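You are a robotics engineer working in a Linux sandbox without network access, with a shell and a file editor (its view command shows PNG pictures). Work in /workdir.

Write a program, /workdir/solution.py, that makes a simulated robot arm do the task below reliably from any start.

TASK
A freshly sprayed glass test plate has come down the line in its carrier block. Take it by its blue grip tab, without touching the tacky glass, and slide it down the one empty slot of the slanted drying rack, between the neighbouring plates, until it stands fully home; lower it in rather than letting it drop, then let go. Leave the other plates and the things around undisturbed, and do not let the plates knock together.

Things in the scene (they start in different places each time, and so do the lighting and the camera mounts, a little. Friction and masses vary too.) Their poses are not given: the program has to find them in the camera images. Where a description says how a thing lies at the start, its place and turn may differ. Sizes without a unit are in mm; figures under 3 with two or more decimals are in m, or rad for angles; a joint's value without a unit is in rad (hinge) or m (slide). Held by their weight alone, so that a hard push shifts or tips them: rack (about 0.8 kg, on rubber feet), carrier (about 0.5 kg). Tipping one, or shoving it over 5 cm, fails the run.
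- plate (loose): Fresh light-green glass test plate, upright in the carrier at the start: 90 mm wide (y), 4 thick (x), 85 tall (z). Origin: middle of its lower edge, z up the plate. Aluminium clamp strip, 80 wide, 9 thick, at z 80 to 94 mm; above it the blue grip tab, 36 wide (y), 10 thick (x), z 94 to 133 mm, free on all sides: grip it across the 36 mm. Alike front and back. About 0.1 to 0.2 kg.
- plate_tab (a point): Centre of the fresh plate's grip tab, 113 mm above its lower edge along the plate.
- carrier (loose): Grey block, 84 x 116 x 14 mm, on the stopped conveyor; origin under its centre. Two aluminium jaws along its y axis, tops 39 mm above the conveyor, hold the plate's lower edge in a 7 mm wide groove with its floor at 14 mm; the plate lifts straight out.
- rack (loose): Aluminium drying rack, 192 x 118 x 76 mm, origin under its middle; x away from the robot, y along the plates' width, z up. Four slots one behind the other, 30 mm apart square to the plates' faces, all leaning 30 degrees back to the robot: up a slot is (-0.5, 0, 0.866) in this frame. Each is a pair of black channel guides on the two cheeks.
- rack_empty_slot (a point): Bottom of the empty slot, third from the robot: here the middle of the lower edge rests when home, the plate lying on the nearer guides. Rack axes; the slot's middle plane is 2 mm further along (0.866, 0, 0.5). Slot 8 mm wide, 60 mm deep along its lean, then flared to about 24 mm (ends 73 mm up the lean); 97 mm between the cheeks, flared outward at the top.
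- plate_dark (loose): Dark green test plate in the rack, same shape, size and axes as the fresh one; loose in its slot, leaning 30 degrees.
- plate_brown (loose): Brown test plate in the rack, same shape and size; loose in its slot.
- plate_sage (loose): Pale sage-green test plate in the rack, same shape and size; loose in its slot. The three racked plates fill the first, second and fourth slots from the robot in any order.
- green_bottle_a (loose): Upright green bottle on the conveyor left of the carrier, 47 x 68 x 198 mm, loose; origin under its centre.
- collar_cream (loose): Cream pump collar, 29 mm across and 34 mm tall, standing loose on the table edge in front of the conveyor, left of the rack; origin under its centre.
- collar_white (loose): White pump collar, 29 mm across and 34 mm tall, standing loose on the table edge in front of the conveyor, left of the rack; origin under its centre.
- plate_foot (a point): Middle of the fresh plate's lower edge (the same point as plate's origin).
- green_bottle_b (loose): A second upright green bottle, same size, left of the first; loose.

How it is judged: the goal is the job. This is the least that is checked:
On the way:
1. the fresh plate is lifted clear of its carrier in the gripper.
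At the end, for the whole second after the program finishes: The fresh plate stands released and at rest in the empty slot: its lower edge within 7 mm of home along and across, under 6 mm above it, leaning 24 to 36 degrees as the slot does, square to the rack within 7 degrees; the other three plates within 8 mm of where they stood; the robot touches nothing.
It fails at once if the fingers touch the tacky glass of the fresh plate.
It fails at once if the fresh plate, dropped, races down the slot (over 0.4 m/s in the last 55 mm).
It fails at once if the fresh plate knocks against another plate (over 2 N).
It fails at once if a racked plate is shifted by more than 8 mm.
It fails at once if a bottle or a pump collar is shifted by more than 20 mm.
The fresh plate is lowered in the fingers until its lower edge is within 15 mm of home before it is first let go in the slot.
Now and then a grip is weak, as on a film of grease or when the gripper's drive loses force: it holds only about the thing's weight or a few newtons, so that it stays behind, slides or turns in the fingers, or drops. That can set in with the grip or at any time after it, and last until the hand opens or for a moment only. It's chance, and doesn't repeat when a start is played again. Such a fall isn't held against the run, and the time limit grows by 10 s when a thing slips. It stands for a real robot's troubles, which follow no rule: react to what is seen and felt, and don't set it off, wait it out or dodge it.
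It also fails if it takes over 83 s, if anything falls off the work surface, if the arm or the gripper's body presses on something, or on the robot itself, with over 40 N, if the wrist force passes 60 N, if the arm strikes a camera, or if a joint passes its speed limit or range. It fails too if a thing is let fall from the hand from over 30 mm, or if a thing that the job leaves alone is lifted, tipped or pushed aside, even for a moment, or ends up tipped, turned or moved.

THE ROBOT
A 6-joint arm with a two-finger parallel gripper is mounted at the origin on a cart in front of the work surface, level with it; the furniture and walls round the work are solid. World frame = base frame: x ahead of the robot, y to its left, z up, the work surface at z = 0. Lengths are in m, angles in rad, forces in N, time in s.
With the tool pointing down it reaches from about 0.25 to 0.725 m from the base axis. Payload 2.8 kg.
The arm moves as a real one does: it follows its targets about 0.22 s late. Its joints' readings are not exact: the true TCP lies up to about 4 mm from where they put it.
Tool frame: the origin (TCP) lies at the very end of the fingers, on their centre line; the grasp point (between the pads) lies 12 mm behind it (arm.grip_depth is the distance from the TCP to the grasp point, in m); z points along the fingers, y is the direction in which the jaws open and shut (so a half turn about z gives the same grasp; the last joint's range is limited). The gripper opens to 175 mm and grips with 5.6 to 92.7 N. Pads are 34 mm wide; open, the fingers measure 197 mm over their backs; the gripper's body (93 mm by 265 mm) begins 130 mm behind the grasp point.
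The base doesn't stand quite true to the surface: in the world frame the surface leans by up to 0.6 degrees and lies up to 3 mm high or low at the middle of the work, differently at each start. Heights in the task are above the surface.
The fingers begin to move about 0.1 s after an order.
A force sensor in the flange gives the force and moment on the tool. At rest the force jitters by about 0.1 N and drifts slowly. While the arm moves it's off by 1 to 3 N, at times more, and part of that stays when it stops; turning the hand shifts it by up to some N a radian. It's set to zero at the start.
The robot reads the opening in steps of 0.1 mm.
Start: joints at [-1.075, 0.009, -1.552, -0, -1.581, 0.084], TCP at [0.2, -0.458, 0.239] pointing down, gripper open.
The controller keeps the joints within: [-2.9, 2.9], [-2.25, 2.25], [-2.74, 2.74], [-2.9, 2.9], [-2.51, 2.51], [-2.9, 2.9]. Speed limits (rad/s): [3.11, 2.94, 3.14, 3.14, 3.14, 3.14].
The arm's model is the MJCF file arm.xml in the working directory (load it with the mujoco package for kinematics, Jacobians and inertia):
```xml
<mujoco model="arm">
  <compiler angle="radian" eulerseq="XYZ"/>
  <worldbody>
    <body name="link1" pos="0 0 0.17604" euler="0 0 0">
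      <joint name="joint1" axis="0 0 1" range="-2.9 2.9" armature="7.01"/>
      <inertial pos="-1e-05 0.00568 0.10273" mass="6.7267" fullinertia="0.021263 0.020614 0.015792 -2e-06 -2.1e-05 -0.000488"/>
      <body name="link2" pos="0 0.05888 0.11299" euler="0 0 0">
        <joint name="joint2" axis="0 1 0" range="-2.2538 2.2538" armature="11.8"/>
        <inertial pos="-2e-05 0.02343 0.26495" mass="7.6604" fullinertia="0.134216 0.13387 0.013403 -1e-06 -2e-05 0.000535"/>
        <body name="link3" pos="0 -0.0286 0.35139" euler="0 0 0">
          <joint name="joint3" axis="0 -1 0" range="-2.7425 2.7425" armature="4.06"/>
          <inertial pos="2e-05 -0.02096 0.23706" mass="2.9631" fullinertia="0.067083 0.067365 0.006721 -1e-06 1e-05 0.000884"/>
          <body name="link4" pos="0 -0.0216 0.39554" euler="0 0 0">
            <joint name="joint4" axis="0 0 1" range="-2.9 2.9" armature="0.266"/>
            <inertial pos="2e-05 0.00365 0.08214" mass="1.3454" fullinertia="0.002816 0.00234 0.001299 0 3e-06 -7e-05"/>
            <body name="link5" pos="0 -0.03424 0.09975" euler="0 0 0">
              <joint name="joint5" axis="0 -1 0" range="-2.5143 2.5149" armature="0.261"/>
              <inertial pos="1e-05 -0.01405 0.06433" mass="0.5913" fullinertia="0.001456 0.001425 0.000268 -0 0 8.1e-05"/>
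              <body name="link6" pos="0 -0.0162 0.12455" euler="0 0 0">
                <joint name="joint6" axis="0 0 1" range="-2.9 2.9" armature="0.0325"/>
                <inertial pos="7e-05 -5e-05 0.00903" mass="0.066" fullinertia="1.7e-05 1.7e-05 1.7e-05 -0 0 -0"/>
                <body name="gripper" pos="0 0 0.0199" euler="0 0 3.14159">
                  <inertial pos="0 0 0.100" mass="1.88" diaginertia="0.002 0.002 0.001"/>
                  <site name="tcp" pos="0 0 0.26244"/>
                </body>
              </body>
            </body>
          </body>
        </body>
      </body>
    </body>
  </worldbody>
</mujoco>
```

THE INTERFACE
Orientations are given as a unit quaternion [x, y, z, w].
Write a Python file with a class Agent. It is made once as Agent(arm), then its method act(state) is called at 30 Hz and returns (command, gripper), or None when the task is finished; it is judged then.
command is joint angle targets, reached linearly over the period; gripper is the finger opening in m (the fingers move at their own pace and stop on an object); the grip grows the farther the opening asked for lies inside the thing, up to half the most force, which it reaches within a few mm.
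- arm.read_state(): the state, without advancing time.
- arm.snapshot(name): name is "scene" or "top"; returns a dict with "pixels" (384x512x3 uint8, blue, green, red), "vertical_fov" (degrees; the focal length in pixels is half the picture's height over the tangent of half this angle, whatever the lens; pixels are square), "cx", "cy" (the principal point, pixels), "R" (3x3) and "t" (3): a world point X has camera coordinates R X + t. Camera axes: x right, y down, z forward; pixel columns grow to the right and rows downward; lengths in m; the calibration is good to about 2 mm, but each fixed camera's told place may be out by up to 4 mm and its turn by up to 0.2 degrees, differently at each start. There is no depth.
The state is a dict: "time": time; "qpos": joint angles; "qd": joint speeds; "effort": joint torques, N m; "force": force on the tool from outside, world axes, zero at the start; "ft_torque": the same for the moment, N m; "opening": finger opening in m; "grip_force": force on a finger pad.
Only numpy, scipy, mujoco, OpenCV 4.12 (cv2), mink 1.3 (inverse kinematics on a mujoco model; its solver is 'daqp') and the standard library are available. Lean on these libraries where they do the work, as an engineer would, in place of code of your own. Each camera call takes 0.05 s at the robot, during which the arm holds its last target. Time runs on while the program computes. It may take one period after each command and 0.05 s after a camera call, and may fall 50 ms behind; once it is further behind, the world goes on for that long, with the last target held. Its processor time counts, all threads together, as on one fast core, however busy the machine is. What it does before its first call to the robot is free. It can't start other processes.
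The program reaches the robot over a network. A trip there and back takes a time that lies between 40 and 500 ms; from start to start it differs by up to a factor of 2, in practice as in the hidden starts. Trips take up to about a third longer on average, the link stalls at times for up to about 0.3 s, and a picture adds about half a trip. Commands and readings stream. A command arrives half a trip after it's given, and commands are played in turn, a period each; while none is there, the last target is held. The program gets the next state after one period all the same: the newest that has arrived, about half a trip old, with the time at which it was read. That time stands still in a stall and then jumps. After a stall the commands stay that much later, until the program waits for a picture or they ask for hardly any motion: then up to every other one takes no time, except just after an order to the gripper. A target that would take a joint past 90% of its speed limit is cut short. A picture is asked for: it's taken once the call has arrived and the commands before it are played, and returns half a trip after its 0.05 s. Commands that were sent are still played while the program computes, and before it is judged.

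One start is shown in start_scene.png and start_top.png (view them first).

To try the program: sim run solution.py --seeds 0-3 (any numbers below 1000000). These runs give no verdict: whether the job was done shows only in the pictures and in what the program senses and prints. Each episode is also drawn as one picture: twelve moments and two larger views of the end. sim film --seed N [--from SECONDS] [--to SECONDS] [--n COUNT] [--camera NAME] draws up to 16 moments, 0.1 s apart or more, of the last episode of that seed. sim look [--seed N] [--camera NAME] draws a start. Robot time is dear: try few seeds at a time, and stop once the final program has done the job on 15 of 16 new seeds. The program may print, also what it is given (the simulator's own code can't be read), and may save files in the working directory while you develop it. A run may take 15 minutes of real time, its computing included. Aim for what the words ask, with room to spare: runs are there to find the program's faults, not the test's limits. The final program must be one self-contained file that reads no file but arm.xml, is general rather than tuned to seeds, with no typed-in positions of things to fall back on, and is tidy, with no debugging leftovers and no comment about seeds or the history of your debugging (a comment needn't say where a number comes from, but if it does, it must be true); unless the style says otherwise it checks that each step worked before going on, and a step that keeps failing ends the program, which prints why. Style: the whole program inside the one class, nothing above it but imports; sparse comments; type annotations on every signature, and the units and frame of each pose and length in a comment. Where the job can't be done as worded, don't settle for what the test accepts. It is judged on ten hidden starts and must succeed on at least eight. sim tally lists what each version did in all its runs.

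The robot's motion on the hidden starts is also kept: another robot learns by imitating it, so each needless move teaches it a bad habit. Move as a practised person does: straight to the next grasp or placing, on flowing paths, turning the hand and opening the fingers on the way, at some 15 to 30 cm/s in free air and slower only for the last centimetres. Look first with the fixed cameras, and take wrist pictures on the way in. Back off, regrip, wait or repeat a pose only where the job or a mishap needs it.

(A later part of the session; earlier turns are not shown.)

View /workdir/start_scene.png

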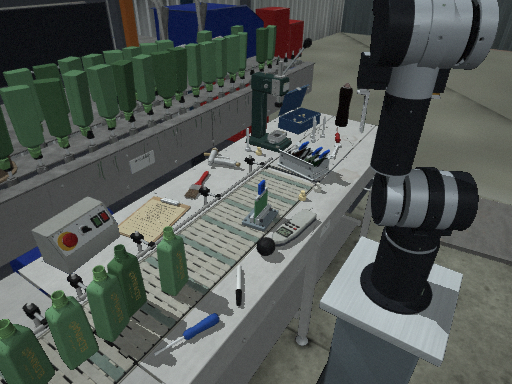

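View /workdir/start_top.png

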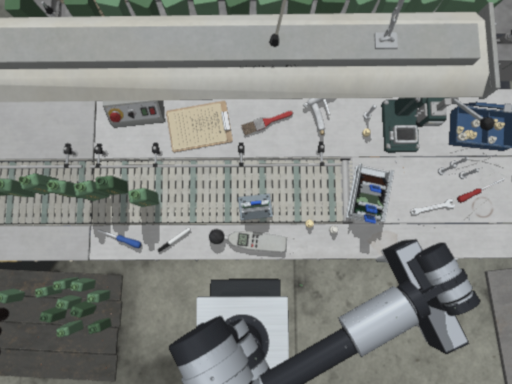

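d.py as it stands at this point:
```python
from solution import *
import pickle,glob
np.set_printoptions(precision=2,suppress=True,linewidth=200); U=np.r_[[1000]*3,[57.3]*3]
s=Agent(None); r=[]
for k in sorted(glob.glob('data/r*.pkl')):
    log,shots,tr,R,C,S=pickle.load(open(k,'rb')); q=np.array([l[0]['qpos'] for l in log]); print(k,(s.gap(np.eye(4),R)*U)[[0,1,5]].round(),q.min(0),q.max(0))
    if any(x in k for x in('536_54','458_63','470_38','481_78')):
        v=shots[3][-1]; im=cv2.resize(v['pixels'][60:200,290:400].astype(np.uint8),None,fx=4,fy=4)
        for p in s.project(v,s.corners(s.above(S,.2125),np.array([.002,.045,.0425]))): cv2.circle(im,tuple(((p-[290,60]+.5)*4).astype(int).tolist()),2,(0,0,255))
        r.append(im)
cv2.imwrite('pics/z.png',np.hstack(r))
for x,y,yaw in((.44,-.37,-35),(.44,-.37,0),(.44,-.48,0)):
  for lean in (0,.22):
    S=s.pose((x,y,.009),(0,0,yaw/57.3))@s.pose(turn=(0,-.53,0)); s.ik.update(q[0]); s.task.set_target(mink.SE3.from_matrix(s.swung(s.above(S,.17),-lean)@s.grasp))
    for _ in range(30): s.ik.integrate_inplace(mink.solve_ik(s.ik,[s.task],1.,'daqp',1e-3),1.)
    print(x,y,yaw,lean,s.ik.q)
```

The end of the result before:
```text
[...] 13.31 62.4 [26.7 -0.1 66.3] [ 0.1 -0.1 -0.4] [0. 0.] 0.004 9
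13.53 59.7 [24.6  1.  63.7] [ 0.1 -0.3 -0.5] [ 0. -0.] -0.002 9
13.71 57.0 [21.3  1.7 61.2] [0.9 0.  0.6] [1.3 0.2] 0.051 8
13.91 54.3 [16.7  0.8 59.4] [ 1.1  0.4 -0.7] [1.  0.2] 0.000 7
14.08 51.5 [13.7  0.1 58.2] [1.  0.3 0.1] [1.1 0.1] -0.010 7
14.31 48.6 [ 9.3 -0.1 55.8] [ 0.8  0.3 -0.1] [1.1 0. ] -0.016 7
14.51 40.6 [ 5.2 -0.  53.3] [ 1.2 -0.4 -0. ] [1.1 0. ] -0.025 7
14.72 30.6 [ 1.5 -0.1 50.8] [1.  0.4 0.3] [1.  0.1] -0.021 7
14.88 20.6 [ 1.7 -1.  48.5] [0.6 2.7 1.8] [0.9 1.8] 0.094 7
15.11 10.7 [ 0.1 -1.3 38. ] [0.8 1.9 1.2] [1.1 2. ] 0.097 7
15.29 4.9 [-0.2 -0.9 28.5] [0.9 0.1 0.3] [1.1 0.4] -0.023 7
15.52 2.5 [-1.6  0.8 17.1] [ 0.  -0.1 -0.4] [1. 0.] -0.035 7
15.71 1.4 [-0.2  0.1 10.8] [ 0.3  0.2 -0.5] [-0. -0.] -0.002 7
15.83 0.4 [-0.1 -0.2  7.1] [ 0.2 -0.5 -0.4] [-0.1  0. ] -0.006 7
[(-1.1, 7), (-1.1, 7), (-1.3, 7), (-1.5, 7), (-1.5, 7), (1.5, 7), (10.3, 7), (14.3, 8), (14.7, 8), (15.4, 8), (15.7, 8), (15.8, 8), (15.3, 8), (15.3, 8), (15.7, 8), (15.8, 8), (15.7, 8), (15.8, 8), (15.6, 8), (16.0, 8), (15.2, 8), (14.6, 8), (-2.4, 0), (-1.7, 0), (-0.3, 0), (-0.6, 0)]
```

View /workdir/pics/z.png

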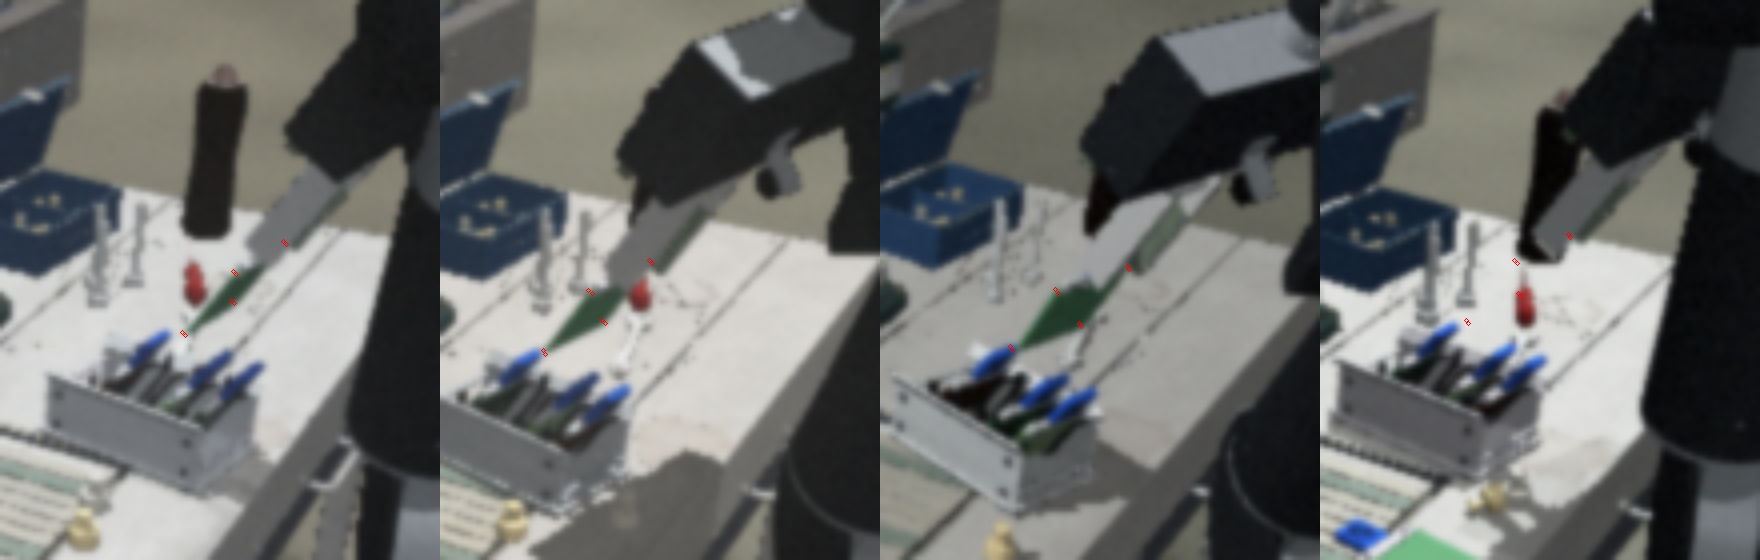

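```bash
cd /workdir; sed -i '/self\.trace(/d; /self\.note(/d' solution.py; cat > t3.py <<'E'
from solution import *
import pickle,glob,io,contextlib
np.set_printoptions(precision=1,suppress=True,linewidth=200); U=np.r_[[1000]*3,[57.3]*3]
class A(Agent):
    def look(s,n):
        v=dict([x for x in s.q if x[0]==n][0][-1]); p=v['pixels'].astype(np.float32); b,g,r=cv2.split(p)
        return {**v,'pixels':p,'shift':s.shifts[n],'prior':s.shifts[n],"blue":(b-np.maximum(g,r)>np.maximum(20,.17*b)).astype(np.uint8)}
for k in sorted(glob.glob('data/r*.pkl')):
    log,shots,tr,R,C,S=pickle.load(open(k,'rb')); s=A(None); s.q=shots[:2]; s.survey(); o=[]
    for s.q in (shots[:2],shots[-2:]):
        try:
            with contextlib.redirect_stdout(io.StringIO()): s.check_home()
            o.append('home')
        except RuntimeError: o.append('no')
    g=np.array([s.gap(C@s.grasp,l[1])*U for l in log]); i=np.argmax(g[:,2]>-32); j=np.argmax([l[0]['grip_force']>30 for l in log]); m=j+np.argmax(g[j:,2]<-27); c=np.argmax([l[0]['opening']<.037 for l in log])
    v=np.linalg.norm(np.diff([l[2][:3,3] for l in log],axis=0),axis=1).max()*30
    print(k,o,'entry',g[i,:2],'closed',g[c,:3],'leaves groove',g[m,:2],'vmax %.2f'%v)
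E
OPENBLAS_NUM_THREADS=1 python t3.py; sed -n 1,320p solution.py
```

```text
data/r445_-91.pkl ['no', 'home'] entry [-0.4  1.5] closed [ 0.1 -0.  -0.3] leaves groove [ 0.1 -0.1] vmax 0.27
data/r452_-73.pkl ['no', 'home'] entry [-0.4  1.5] closed [ 0.2 -0.  -0.3] leaves groove [-0.5 -0.1] vmax 0.27
data/r458_63.pkl ['no', 'home'] entry [0.  1.4] closed [ 0.2  0.1 -0.3] leaves groove [-0.4 -0.1] vmax 0.27
data/r470_38.pkl ['no', 'home'] entry [0.2 1. ] closed [ 0.1  0.1 -0.2] leaves groove [-0.7  0.5] vmax 0.27
data/r481_78.pkl ['no', 'home'] entry [6.5 1. ] closed [ 6.3 -0.2 -0.4] leaves groove [6.1 1.1] vmax 0.27
data/r489_-110.pkl ['no', 'home'] entry [-0.5  1.3] closed [ 0.1  0.1 -0.2] leaves groove [-0.5 -0.2] vmax 0.27
data/r489_162.pkl ['no', 'home'] entry [-0.1  0.6] closed [ 0.1 -0.1 -0.2] leaves groove [-0.2  0.3] vmax 0.27
data/r490_-88.pkl ['no', 'home'] entry [-0.3  1.6] closed [ 0.2  0.1 -0.4] leaves groove [-0.9 -0. ] vmax 0.27
data/r492_-84.pkl ['no', 'home'] entry [-0.8  0.9] closed [ 0.1  0.2 -0.2] leaves groove [-1.  -0.1] vmax 0.27
data/r495_72.pkl ['no', 'home'] entry [-0.3  1.4] closed [ 0.1  0.1 -0.3] leaves groove [-0.7  0.1] vmax 0.27
data/r503_-45.pkl ['no', 'home'] entry [-0.5  1. ] closed [ 0.2  0.3 -0.4] leaves groove [-0.8  0.1] vmax 0.27
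data/r503_45.pkl ['no', 'home'] entry [-0.  1.] closed [ 0.2 -0.1 -0.3] leaves groove [-0.7  0.2] vmax 0.27
data/r505_-4.pkl ['no', 'home'] entry [-0.   0.8] closed [ 0.1 -0.1 -0.4] leaves groove [-0.9  0.3] vmax 0.27
data/r507_46.pkl ['no', 'home'] entry [0.1 1.1] closed [ 0.2 -0.  -0.4] leaves groove [-0.6  0.3] vmax 0.27
data/r513_21.pkl ['no', 'home'] entry [1.9 0.4] closed [ 2.2  0.1 -7.9] leaves groove [1.3 1.4] vmax 0.27
data/r533_91.pkl ['no', 'home'] entry [0.  1.1] closed [ 0.2 -0.  -0.4] leaves groove [-0.5  0.2] vmax 0.27
data/r536_54.pkl ['no', 'no'] entry [0.3 1.4] closed [ 0.1 -0.  -0.2] leaves groove [ 0.3 -0.4] vmax 0.27
import itertools
from collections.abc import Callable, Generator, Sequence

import cv2
import mink
import mujoco
import numpy as np
from numpy.typing import ArrayLike
from scipy import sparse
from scipy.spatial.transform import Rotation


class Agent:
    """Moves the fresh plate from its carrier into the empty slot of the drying rack.

    Lengths are in m, angles in rad, forces in N and times in s unless a comment says
    otherwise. Poses are 4x4 matrices, in the world frame unless another is named.
    A shape is a list of boxes: (pose in the body's frame, half sizes, material).
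    """

    DT = 1 / 30
    TRIES = 4
    SPEED = 0.27  # m/s in free air
    OPEN, LIGHT, FIRM = 0.062, 0.0358, 0.032  # finger openings, m
    TOP = 0.133  # the tab's top, m up the plate
    SLIGHT_TILT = 0.05  # rad off the slot's lean that is put right on the way in
    MOST_LEAN = 0.22  # rad off the slot's lean at which the fingers still clear the other tabs
    MOST_TILT = 0.33  # rad off the slot's lean at which a plate still clears its neighbours
    PITCH = 0.030 / np.cos(np.pi / 6)  # slot spacing, m along the rack's x
    HOVER, FLARE, MOUTH = 0.170, 0.073, 0.060  # m up the slot from home
    FLANGE = 0.262  # m from the force sensor to the TCP
    SUB = 3  # rays per pixel side
    MIX = np.array([[1, -1, 0], [0, -1, 1], [0.2, 0.2, 0.2]], np.float32)  # BGR to hue and tone
    CORNERS = np.array(list(itertools.product((-1, 1), repeat=3)))

    def __init__(self, arm: object) -> None:
        cv2.setNumThreads(1)
        self.arm = arm
        model = mujoco.MjModel.from_xml_path("arm.xml")
        self.ik, self.fk = mink.Configuration(model), mink.Configuration(model)
        self.task = mink.FrameTask("tcp", "site", 1.0, 0.3)
        self.plate_shape = self.plate_boxes("fresh", np.eye(4))
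        self.rack_shape = self.rack_boxes()
        # mm, from the middle of the groove's floor
        self.carrier_shape = [self.box("block", (0, 0, -7), (84, 116, 14))] + [
            self.box("jaw", (x, 0, 12.5), (15, 97, 25)) for x in (-11, 11)]
        # TCP in the plate's frame, set off in x to pass midway between the neighbouring tabs
        self.grasp = self.pose((-0.003, 0, 0.105), (np.pi, 0, 0))
        self.shifts = {"top": np.zeros(2), "scene": np.zeros(2)}  # camera errors at the rack, px
        self.steps = self.job()

    def act(self, state: dict) -> tuple[np.ndarray, float] | None:
        self.state = state
        self.fk.update(state["qpos"])
        self.tcp = self.fk.get_transform_frame_to_world("tcp", "site").as_matrix()
        try:
            next(self.steps)
        except StopIteration:
            return None
        except RuntimeError as why:
            print(f"Stopped: {why}")
            return None
        self.task.set_target(mink.SE3.from_matrix(self.target))
        for _ in range(3):
            self.ik.integrate_inplace(mink.solve_ik(self.ik, [self.task], 1.0, "daqp", 1e-8), 1.0)
        return self.ik.q.copy(), self.opening

    # ---- The job ----

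    def job(self) -> Generator:
        self.ik.update(self.state["qpos"])
        self.target, self.opening = self.tcp, self.OPEN
        if not any(self.survey() for _ in range(self.TRIES)):
            raise RuntimeError("cannot find the fresh plate and the rack")
        plate = self.carrier
        for _ in range(self.TRIES):
            if (yield from self.pick(plate)) and (yield from self.carry()):
                break
            plate = yield from self.find_again()
        else:
            raise RuntimeError("the plate keeps slipping out of the fingers")
        held = np.linalg.inv(self.grasp)  # the plate's pose in the tool frame
        for _ in range(self.TRIES):
            held, firm = yield from self.line_up(held)
            if (yield from self.lower(held, firm)):
                break
            self.opening = self.FIRM
            yield from self.back_out(self.HOVER - self.in_slot(held)[2])
        else:
            raise RuntimeError("the plate does not go down the slot")
        yield from self.let_go()
        yield from self.back_out(0.10)
        self.check_home()

    def pick(self, plate: np.ndarray) -> Generator:
        """Grips the tab of the plate standing at the given pose; returns whether it holds."""
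        grasp = plate @ self.grasp
        over_it = np.linalg.norm(self.gap(grasp, self.target)[:2]) < 0.01
        way_in = [] if over_it else [self.pose((0, 0, 0.085)) @ grasp]
        yield from self.move([*way_in, grasp], 0.5)
        yield from self.settle(0.012)
        self.opening = self.FIRM
        return (yield from self.wait(lambda: self.state["grip_force"] > 30, 1.6))

    def carry(self) -> Generator:
        """Lifts the plate out and takes it above the slot; returns whether it came along."""
        way = [self.pose((0, 0, 0.15)) @ self.target, self.above(self.slot, self.HOVER) @ self.grasp]
        return (yield from self.move(way, 0.55, self.empty_handed))

    def line_up(self, held: np.ndarray) -> Generator:
        """Measures the held plate, and leans the hand to make up for it if it has swung.

        Returns the plate's pose in the tool frame and whether it stays put in the fingers.
        """
        held = yield from self.look_at_held(held)
        if abs(self.in_slot(held)[4]) < self.SLIGHT_TILT:
            return held, True
        lean = np.clip(self.gap(np.linalg.inv(self.grasp), held)[4], -self.MOST_LEAN, self.MOST_LEAN)
        yield from self.move([self.swung(self.above(self.slot, self.HOVER), -lean) @ self.grasp])
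        again = yield from self.look_at_held(held)
        if abs(self.in_slot(again)[4]) > self.MOST_TILT:
            raise RuntimeError("the plate hangs too loosely to pass between its neighbours")
        return again, abs(self.gap(held, again)[4]) < self.SLIGHT_TILT

    def lower(self, held: np.ndarray, firm: bool) -> Generator:
        """Slides the plate down the slot, giving way sideways; returns False if it is blocked.

        held is the plate's pose in the tool frame; positions (m) are those of its lower edge in
        the slot's frame. A plate that is still tilted is turned straight by the slot's mouth.
        """
        start = self.in_slot(held)
        swing = start[4] if abs(start[4]) > self.SLIGHT_TILT else 0.0
        pivot = (held[2, 3] + self.TOP) / 2
        in_mouth = 0.04 / (1 + 8 * abs(swing))
        heights = [0.002, 0.013, 0.045, 0.050, self.FLARE, self.FLARE + 0.04]
        speeds = [0.005, 0.05, 0.05, in_mouth, in_mouth, 0.15]
        height, speed, aside, wanted = start[2], 0.0, np.zeros(2), np.zeros(2)
        zero, load, width = self.wrench(), np.zeros(6), self.state["opening"]
        while height > -0.007 and not self.empty_handed():
            now = self.gap(self.slot, self.tcp @ self.swung(held, -swing, pivot))
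            if now[2] > self.FLARE + 0.05:
                zero += 0.15 * (self.wrench() - zero)
            load += 0.5 * (self.wrench() - zero - load)
            push = np.array([-load[4], load[3]]) / (self.FLANGE + held[2, 3])  # N, from the moment
            if now[2] < 0.007 and load[2] > 2.5 + abs(push).sum():
                self.target = self.tcp
                break
            if load[2] > 8 or np.linalg.norm(push) > (7 if now[2] < self.FLARE + 0.005 else 1):
                self.target = self.tcp
                return False
            if now[2] < (0.050 if swing else self.FLARE):
                wanted = np.where(abs(push) > 0.4, now[:2] + np.clip(0.0005 * push, -0.001, 0.001), wanted)
            aside += np.clip(wanted - aside, -0.0003, 0.0003)
            speed = min(np.interp(height, heights, speeds), speed + 0.5 * self.DT)
            height -= speed * self.DT
            if height < (self.FLARE if swing and firm else 0.005):
                self.opening = min(width + 0.0002, self.LIGHT)  # lets the tab turn and slide
            offset = start * np.interp(height, [self.FLARE + 0.04, start[2]], [0, 1])
            swung = np.interp(height, [0.050, 0.068], [0, 1])
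            offset[4] = np.interp(height, [self.FLARE + 0.04, start[2]], [swing * swung, start[4]])
            plate = self.slot @ self.pose((*(aside + offset[:2]), height), offset[3:])
            self.target = plate @ np.linalg.inv(self.swung(held, (swung - 1) * swing, pivot))
            yield
        return True

    def let_go(self) -> Generator:
        self.opening = self.OPEN
        if not (yield from self.wait(lambda: self.state["opening"] > 0.039, 2.0)):
            raise RuntimeError("the fingers do not open")

    def back_out(self, distance: float) -> Generator:
        """Draws the hand up along the slot by distance (m)."""
        yield from self.move([self.pose(distance * self.slot[:3, 2]) @ self.target])

    def empty_handed(self) -> bool:
        return self.state["opening"] < self.FIRM + 0.001

    def in_slot(self, held: np.ndarray) -> np.ndarray:
        """The held plate's position (m) and rotation vector (rad) in the slot's frame."""
        return self.gap(self.slot, self.target @ held)

    def wrench(self) -> np.ndarray:
        """Force (N) and moment (N m) at the flange, in the slot's axes."""
        return (np.array([self.state["force"], self.state["ft_torque"]]) @ self.slot[:3, :3]).ravel()

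    # ---- Motion ----

    def move(self, goals: Sequence[np.ndarray], overlap: float = 0.0,
             abort: Callable[[], bool] | None = None) -> Generator:
        """Leads the TCP through poses, each leg starting `overlap` s before the last one ends."""
        start, legs, end = self.target, [], overlap
        for a, b in zip([start, *goals], goals):
            shift = b[:3, 3] - a[:3, 3]
            turn = self.gap(a, b)[3:]
            cruise = max(np.linalg.norm(shift) / self.SPEED, np.linalg.norm(turn) / 0.9, 0.5)
            profile = np.convolve(np.ones(round(cruise / self.DT)), np.hanning(17))
            times = end - overlap + self.DT * np.arange(len(profile))
            legs.append((shift, turn, times, np.cumsum(profile) / profile.sum()))
            end = times[-1]
        for t in np.arange(self.DT, end + self.DT / 2, self.DT):
            self.target = start
            for shift, turn, times, progress in legs:
                part = np.interp(t, times, progress)
                self.target = self.pose(shift * part) @ self.target @ self.pose(turn=turn * part)
            yield
            if abort and abort():
                return False
        return True

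    def wait(self, done: Callable[[], bool], timeout: float) -> Generator:
        for _ in range(round(timeout / self.DT)):
            yield
            if done():
                return True
        return False

    def settle(self, within: float) -> Generator:
        """Waits until the TCP is within the given distance (m) of its target."""
        if not (yield from self.wait(
                lambda: np.linalg.norm(self.gap(self.tcp, self.target)[:3]) < within, 3.0)):
            raise RuntimeError("the arm does not reach its target")

    # ---- Finding things ----

    def survey(self) -> bool:
        """Finds the rack (at the empty slot's home) and the carrier (at the plate's foot)."""
        top, scene = self.look("top"), self.look("scene")
        rough = self.rough_poses(top, scene)
        if rough is None:
            return False
        rack, carrier = rough
        copies = [dict(top), dict(scene)]
        on_surface = [self.spread(20, 20, 1, 0.15, 0.15, 10)]
        found = []
        for views, pose, shape in (([top, scene], rack, self.rack_shape),
                                   (copies, carrier, self.plate_shape + self.carrier_shape)):
            for view in views:
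                self.centre_on_tabs(view, pose, shape)
            found += self.fit(views, [pose], [shape], on_surface, 0.7)
        self.rack, self.carrier = found
        self.shifts = {"top": top["shift"], "scene": scene["shift"]}
        # The slot's middle at its bottom, z up the slot, with offsets (m) measured by touch
        self.slot = self.rack @ self.pose(turn=(0, -np.radians(30.5), 0)) @ self.pose((0.004, 0, 0.003))
        return self.green_share(copies[1], self.carrier) > 0.3

    def rough_poses(self, top: dict, scene: dict) -> tuple[np.ndarray, np.ndarray] | None:
        """Poses of the rack and the fresh plate from the blue tabs that both cameras see."""
        hue = top["pixels"][..., 0] - top["pixels"][..., 1:].max(2)
        cores = top["blue"] & (hue > 0.45 * cv2.dilate(hue, np.ones((5, 5), np.uint8)))
        _, labels, stats, centres = cv2.connectedComponentsWithStats(cores, connectivity=4)
        near_blue = cv2.dilate(scene["blue"], np.ones((9, 9), np.uint8))
        blobs = np.flatnonzero((stats[:, 4] > 10) & (stats[:, 4] < 200))
        racked, upright = (self.at_height(top, centres, z) for z in (0.110, 0.135))
        rows = [(abs(np.linalg.norm(racked[c] - racked[a]) - 3 * self.PITCH)
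                 + np.linalg.norm(racked[b] - (2 * racked[a] + racked[c]) / 3), a, b, c)
                for a, b, c in itertools.permutations(blobs, 3)]
        if not rows or min(rows)[0] > 0.02:
            return None
        _, a, b, c = min(rows)
        others = [i for i in blobs if i not in (a, b, c) and self.sample(scene, near_blue, upright[i])]
        if not others:
            return None
        fresh = min(others, key=lambda i: np.linalg.norm(upright[i]))
        row = racked[c] - racked[a]
        tab = self.pose((racked[a] + 2 * racked[c]) / 3, (0, 0, np.arctan2(row[1], row[0])))
        points = self.at_height(top, np.argwhere(labels == fresh)[:, ::-1], 0.135)[:, :2]
        width = np.linalg.eigh(np.cov(points.T))[1][:, 1]
        return (tab @ self.pose((0.062, 0, -0.101)),
                self.pose((*upright[fresh, :2], 0.014), (0, 0, np.arctan(-width[0] / width[1]))))

    def centre_on_tabs(self, view: dict, pose: np.ndarray, shape: list) -> None:
        tabs = self.project(view, [(pose @ at)[:3, 3] for at, _, kind in shape if kind == "tab"])
        blue = np.argwhere(view["blue"])[:, ::-1]
        near = np.linalg.norm(blue[:, None] - tabs, axis=2).min(1) < 11
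        if near.any():
            view["shift"] = view["shift"] + blue[near].mean(0) - tabs.mean(0)

    def look_at_held(self, held: np.ndarray) -> Generator:
        """Measures the plate's pose in the tool frame against the rack, so camera errors cancel."""
        yield from self.settle(0.003)
        views = [self.look("top"), self.look("scene")]
        guesses = [self.swung(self.above(self.target @ held, -slide), turn)
                   for turn in sorted(np.radians(np.arange(-30, 36, 3)), key=abs)
                   for slide in (0, 0.006, -0.006, 0.012, 0.018)]
        scores = [self.green_share(views[1], g) - 0.0005 * i for i, g in enumerate(guesses)]
        plate = self.fit(views, [guesses[np.argmax(scores)], self.target, self.rack],
                         [self.plate_shape, self.hand_boxes(), self.rack_shape],
                         [self.spread(8, 5, 8, 0.2, 3, 0.2), self.spread(4, 4, 2, 0.1, 0.1, 0.1),
                          self.spread(*[0.001] * 6)], 0.001)[0]
        if self.empty_handed() or max(self.green_share(view, plate) for view in views) < 0.4:
            raise RuntimeError("the plate is not in the fingers")
        return np.linalg.solve(self.target, plate)

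    def find_again(self) -> Generator:
        """After a failed grip: the pose of the plate, which may now lean in the carrier."""
        yield from self.let_go()
        yield from self.settle(0.003)
        view = self.look("scene")
        guesses = [self.carrier @ self.pose((0, y, 0), (0, lean, 0))
                   for y in (0, 0.005, -0.005) for lean in (0, 0.06, -0.06, 0.12, -0.12)]
        guess = max(guesses, key=lambda g: self.green_share(view, g))
        plate = self.fit([view], [guess, self.carrier, self.target],
                         [self.plate_shape, self.carrier_shape, self.hand_boxes()],
                         [self.spread(1, 4, 0.5, 0.1, 4, 0.5), self.spread(*[0.001] * 6),
                          self.spread(3, 3, 2, 0.1, 0.1, 0.1)], 0.5)[0]
        if self.green_share(view, plate) < 0.4:
            raise RuntimeError("the plate has fallen")
        return plate

    def check_home(self) -> None:
        view = self.look("scene")
        home = self.rack @ self.racked(0)
        plate = self.fit([view], [home, self.rack], [self.plate_shape, self.rack_shape],
                         [self.spread(0.5, 1, 5, 0.1, 1, 0.1), self.spread(*[0.001] * 6)], 0.001)[0]
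        tab = self.above(plate, self.TOP - 0.006)[:3, 3]
        if self.gap(home, plate)[2] > 0.005 or not self.sample(view, view["blue"], tab):
            raise RuntimeError("the plate is not seen standing home")
        print("The plate stands home in the slot.")

    def green_share(self, view: dict, plate: np.ndarray) -> float:
```

```bash
cd /workdir; sed -i 's/\(heights = \[0.002.*\]\)$/\1  # m up the slot/; s/\(speeds = \[0.005.*\]\)$/\1  # m\/s at those heights/' solution.py
sim run solution.py --seeds 100-107 | sed 's/(forces smoothed.*limit)//' | grep -v 'printed:\|drawn'
```

```text
seed 100: ran (16.1 s, 0.15 s of it while the program computed)
  peaks : {'wrist_N': 9.27, 'joint_speed': 0.26}
    The plate stands home in the slot.
seed 101: ran (16.2 s, 0.14 s of it while the program computed)
  peaks : {'wrist_N': 14.99, 'joint_speed': 0.23}
    The plate stands home in the slot.
seed 102: ran (17.41 s, 0.18 s of it while the program computed)
  peaks : {'wrist_N': 12.84, 'joint_speed': 0.22}
    The plate stands home in the slot.
seed 103: ran (15.0 s, 0.21 s of it while the program computed)
  peaks : {'wrist_N': 9.23, 'joint_speed': 0.34}
    The plate stands home in the slot.
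seed 104: ran (17.21 s, 0.23 s of it while the program computed)
  peaks : {'wrist_N': 13.57, 'joint_speed': 0.32}
    The plate stands home in the slot.
seed 105: ran (17.44 s, 0.27 s of it while the program computed)
  peaks : {'wrist_N': 15.01, 'joint_speed': 0.33}
    The plate stands home in the slot.
seed 106: ran (15.88 s, 0.18 s of it while the program computed)
  peaks : {'wrist_N': 14.84, 'joint_speed': 0.25}
    The plate stands home in the slot.
seed 107: ran (15.92 s, 0.2 s of it while the program computed)
  peaks : {'wrist_N': 11.75, 'joint_speed': 0.25}
    The plate stands home in the slot.
8 run
```

```bash
cd /workdir; sim run solution.py --seeds 108-115 | sed 's/(forces smoothed.*limit)//' | grep -v 'printed:\|drawn'
cat > d.py <<'E'
import cv2,glob,numpy as np
for name,seeds in (('a',range(100,108)),('z',range(108,116))):
    r=[]
    for s in seeds:
        im=cv2.imread(glob.glob(f'pics/film_*_{s}.png')[-1])
        t=np.hstack([cv2.resize(im[55:175,85:215],(260,240),interpolation=2),im[785:1025,770:1030],cv2.resize(im[835:985,340:500],(256,240),interpolation=2)])
        cv2.putText(t,str(s),(4,18),0,.6,(0,255,255),2); r.append(t)
    cv2.imwrite(f'pics/{name}.png',np.vstack([np.hstack(r[i:i+2]) for i in range(0,8,2)]))
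E
python d.py; sim tally
```

View /workdir/pics/a.png

View /workdir/pics/z.png

```text
seed 108: ran (15.85 s, 0.17 s of it while the program computed)
  peaks : {'wrist_N': 14.57, 'joint_speed': 0.29}
    The plate stands home in the slot.
seed 109: ran (16.27 s, 0.23 s of it while the program computed)
  peaks : {'wrist_N': 14.16, 'joint_speed': 0.24}
    The plate stands home in the slot.
seed 110: ran (18.31 s, 0.2 s of it while the program computed)
  peaks : {'wrist_N': 19.6, 'joint_speed': 0.23}
    The plate stands home in the slot.
seed 111: ran (17.0 s, 0.21 s of it while the program computed)
  peaks : {'wrist_N': 15.48, 'joint_speed': 0.28}
    The plate stands home in the slot.
seed 112: ran (16.2 s, 0.28 s of it while the program computed)
  peaks : {'wrist_N': 15.95, 'joint_speed': 0.31}
    The plate stands home in the slot.
seed 113: ran (16.02 s, 0.12 s of it while the program computed)
  peaks : {'wrist_N': 14.33, 'joint_speed': 0.25}
    The plate stands home in the slot.
seed 114: ran (16.27 s, 0.14 s of it while the program computed)
  peaks : {'wrist_N': 15.15, 'joint_speed': 0.23}
    The plate stands home in the slot.
seed 115: ran (18.17 s, 0.19 s of it while the program computed)
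  peaks : {'wrist_N': 12.74, 'joint_speed': 0.22}
    The plate stands home in the slot.
8 run
versions 1-2: 11 runs
version 3, dev.py: 4 runs, on seeds 0-3; peak wrist force 4 N, highest fall 0 mm, largest shift of a thing to be left alone 0 mm
version 4, dev.py: 3 runs, on seeds 0-2; peak wrist force 23 N, highest fall 0 mm, largest shift of a thing to be left alone 0 mm
version 5, dev.py: 2 runs, on seeds 3-4; peak wrist force 18 N, highest fall 0 mm, largest shift of a thing to be left alone 0 mm
version 6, dev.py: 10 runs, on seeds 5-14; peak wrist force 22 N, highest fall 0 mm, largest shift of a thing to be left alone 1 mm
version 7, dev.py: 1 runs, on seeds 15; peak wrist force 18 N, highest fall 0 mm, largest shift of a thing to be left alone 0 mm
version 8, dev.py: 1 runs, on seeds 16; peak wrist force 11 N, highest fall 0 mm, largest shift of a thing to be left alone 0 mm
version 9, dev.py: 1 runs, on seeds 17; peak wrist force 10 N, highest fall 0 mm, largest shift of a thing to be left alone 0 mm
version 10, dev.py: 1 runs, on seeds 18; peak wrist force 9 N, highest fall 0 mm, largest shift of a thing to be left alone 0 mm
version 11, dev.py: 1 runs, on seeds 15; peak wrist force 4 N, highest fall 86 mm, largest shift of a thing to be left alone 73 mm
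version 12, dev.py: 1 runs, on seeds 19; peak wrist force 14 N, highest fall 0 mm, largest shift of a thing to be left alone 0 mm
version 13, dev.py: 1 runs, on seeds 11; peak wrist force 16 N, highest fall 0 mm, largest shift of a thing to be left alone 0 mm
version 14, solution.py as it stands: 16 runs, on seeds 100-115; peak wrist force 20 N, highest fall 0 mm, largest shift of a thing to be left alone 2 mm
```

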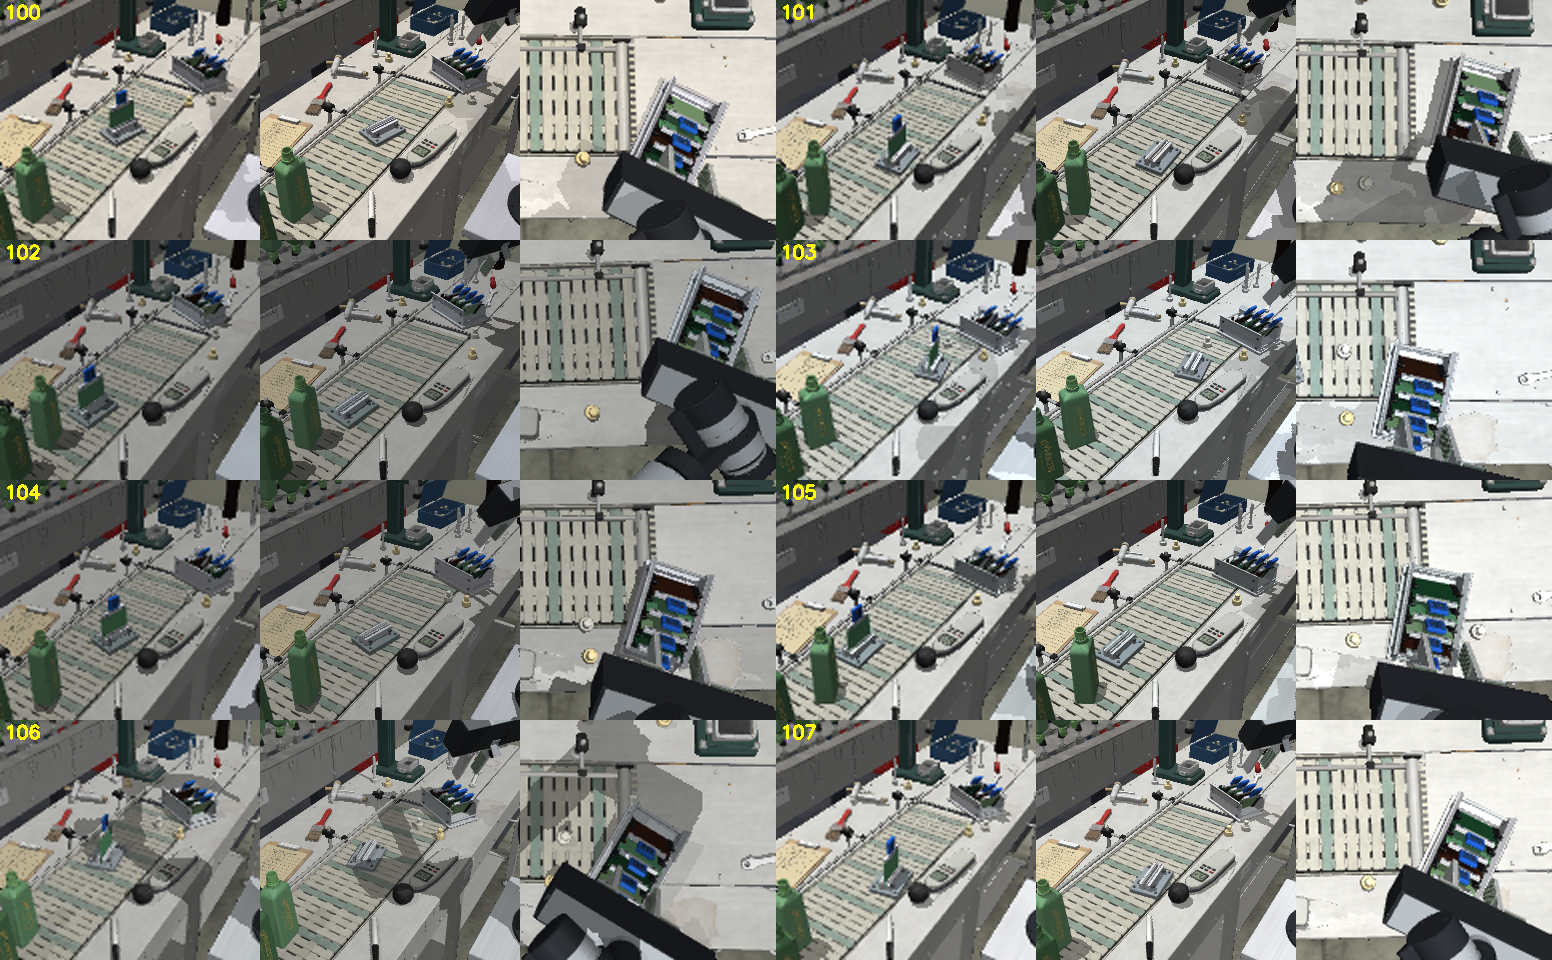

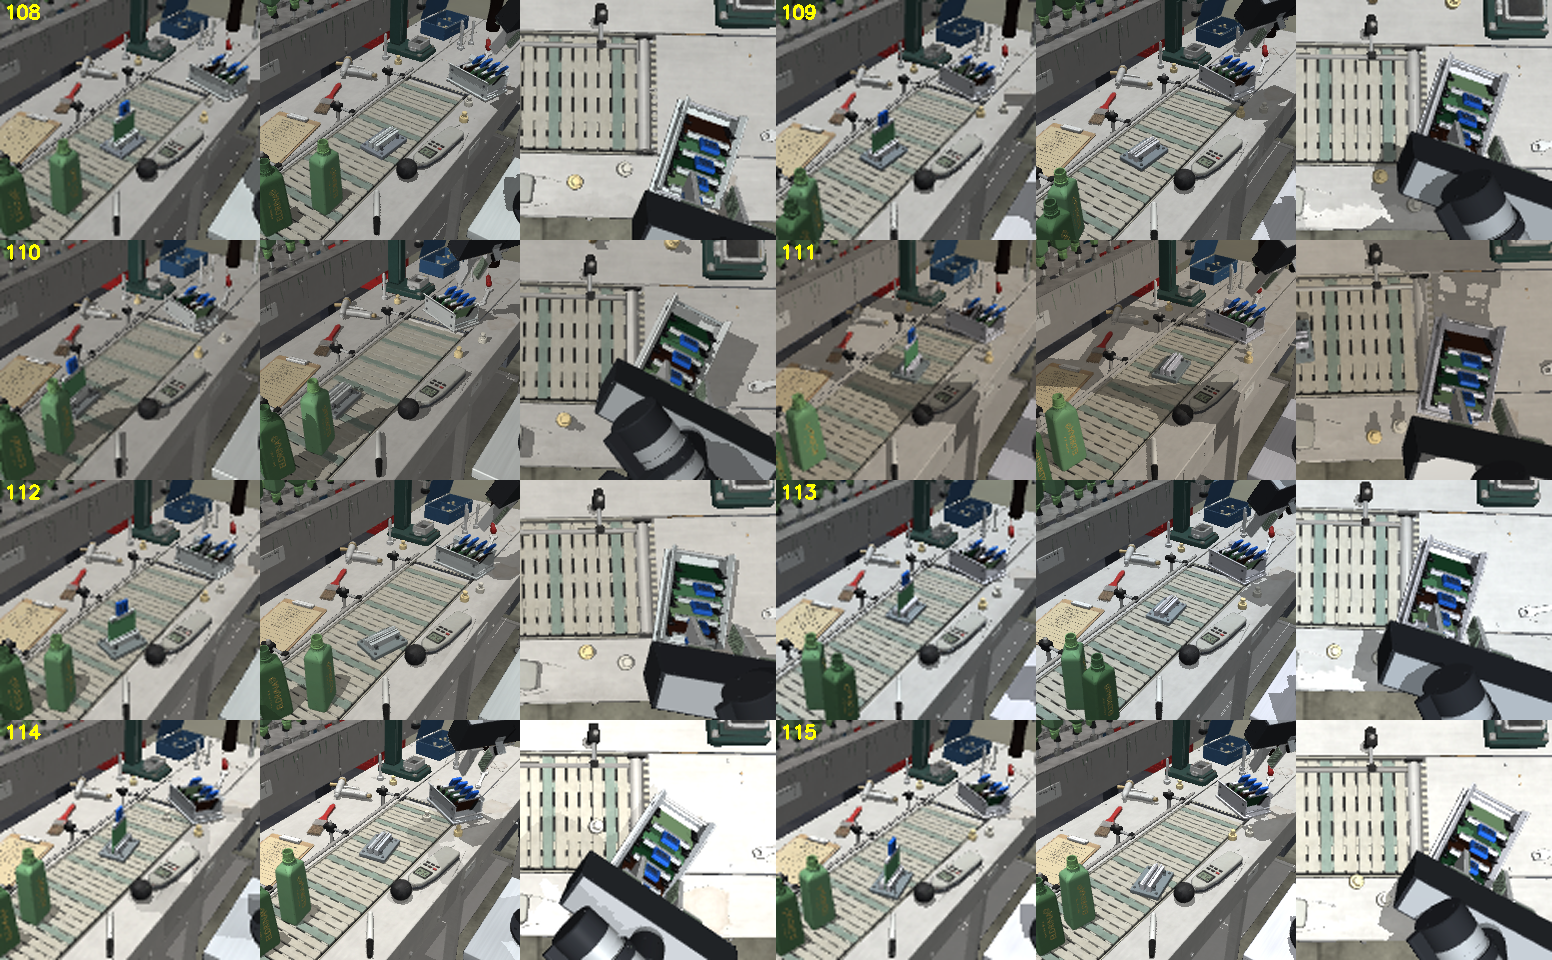

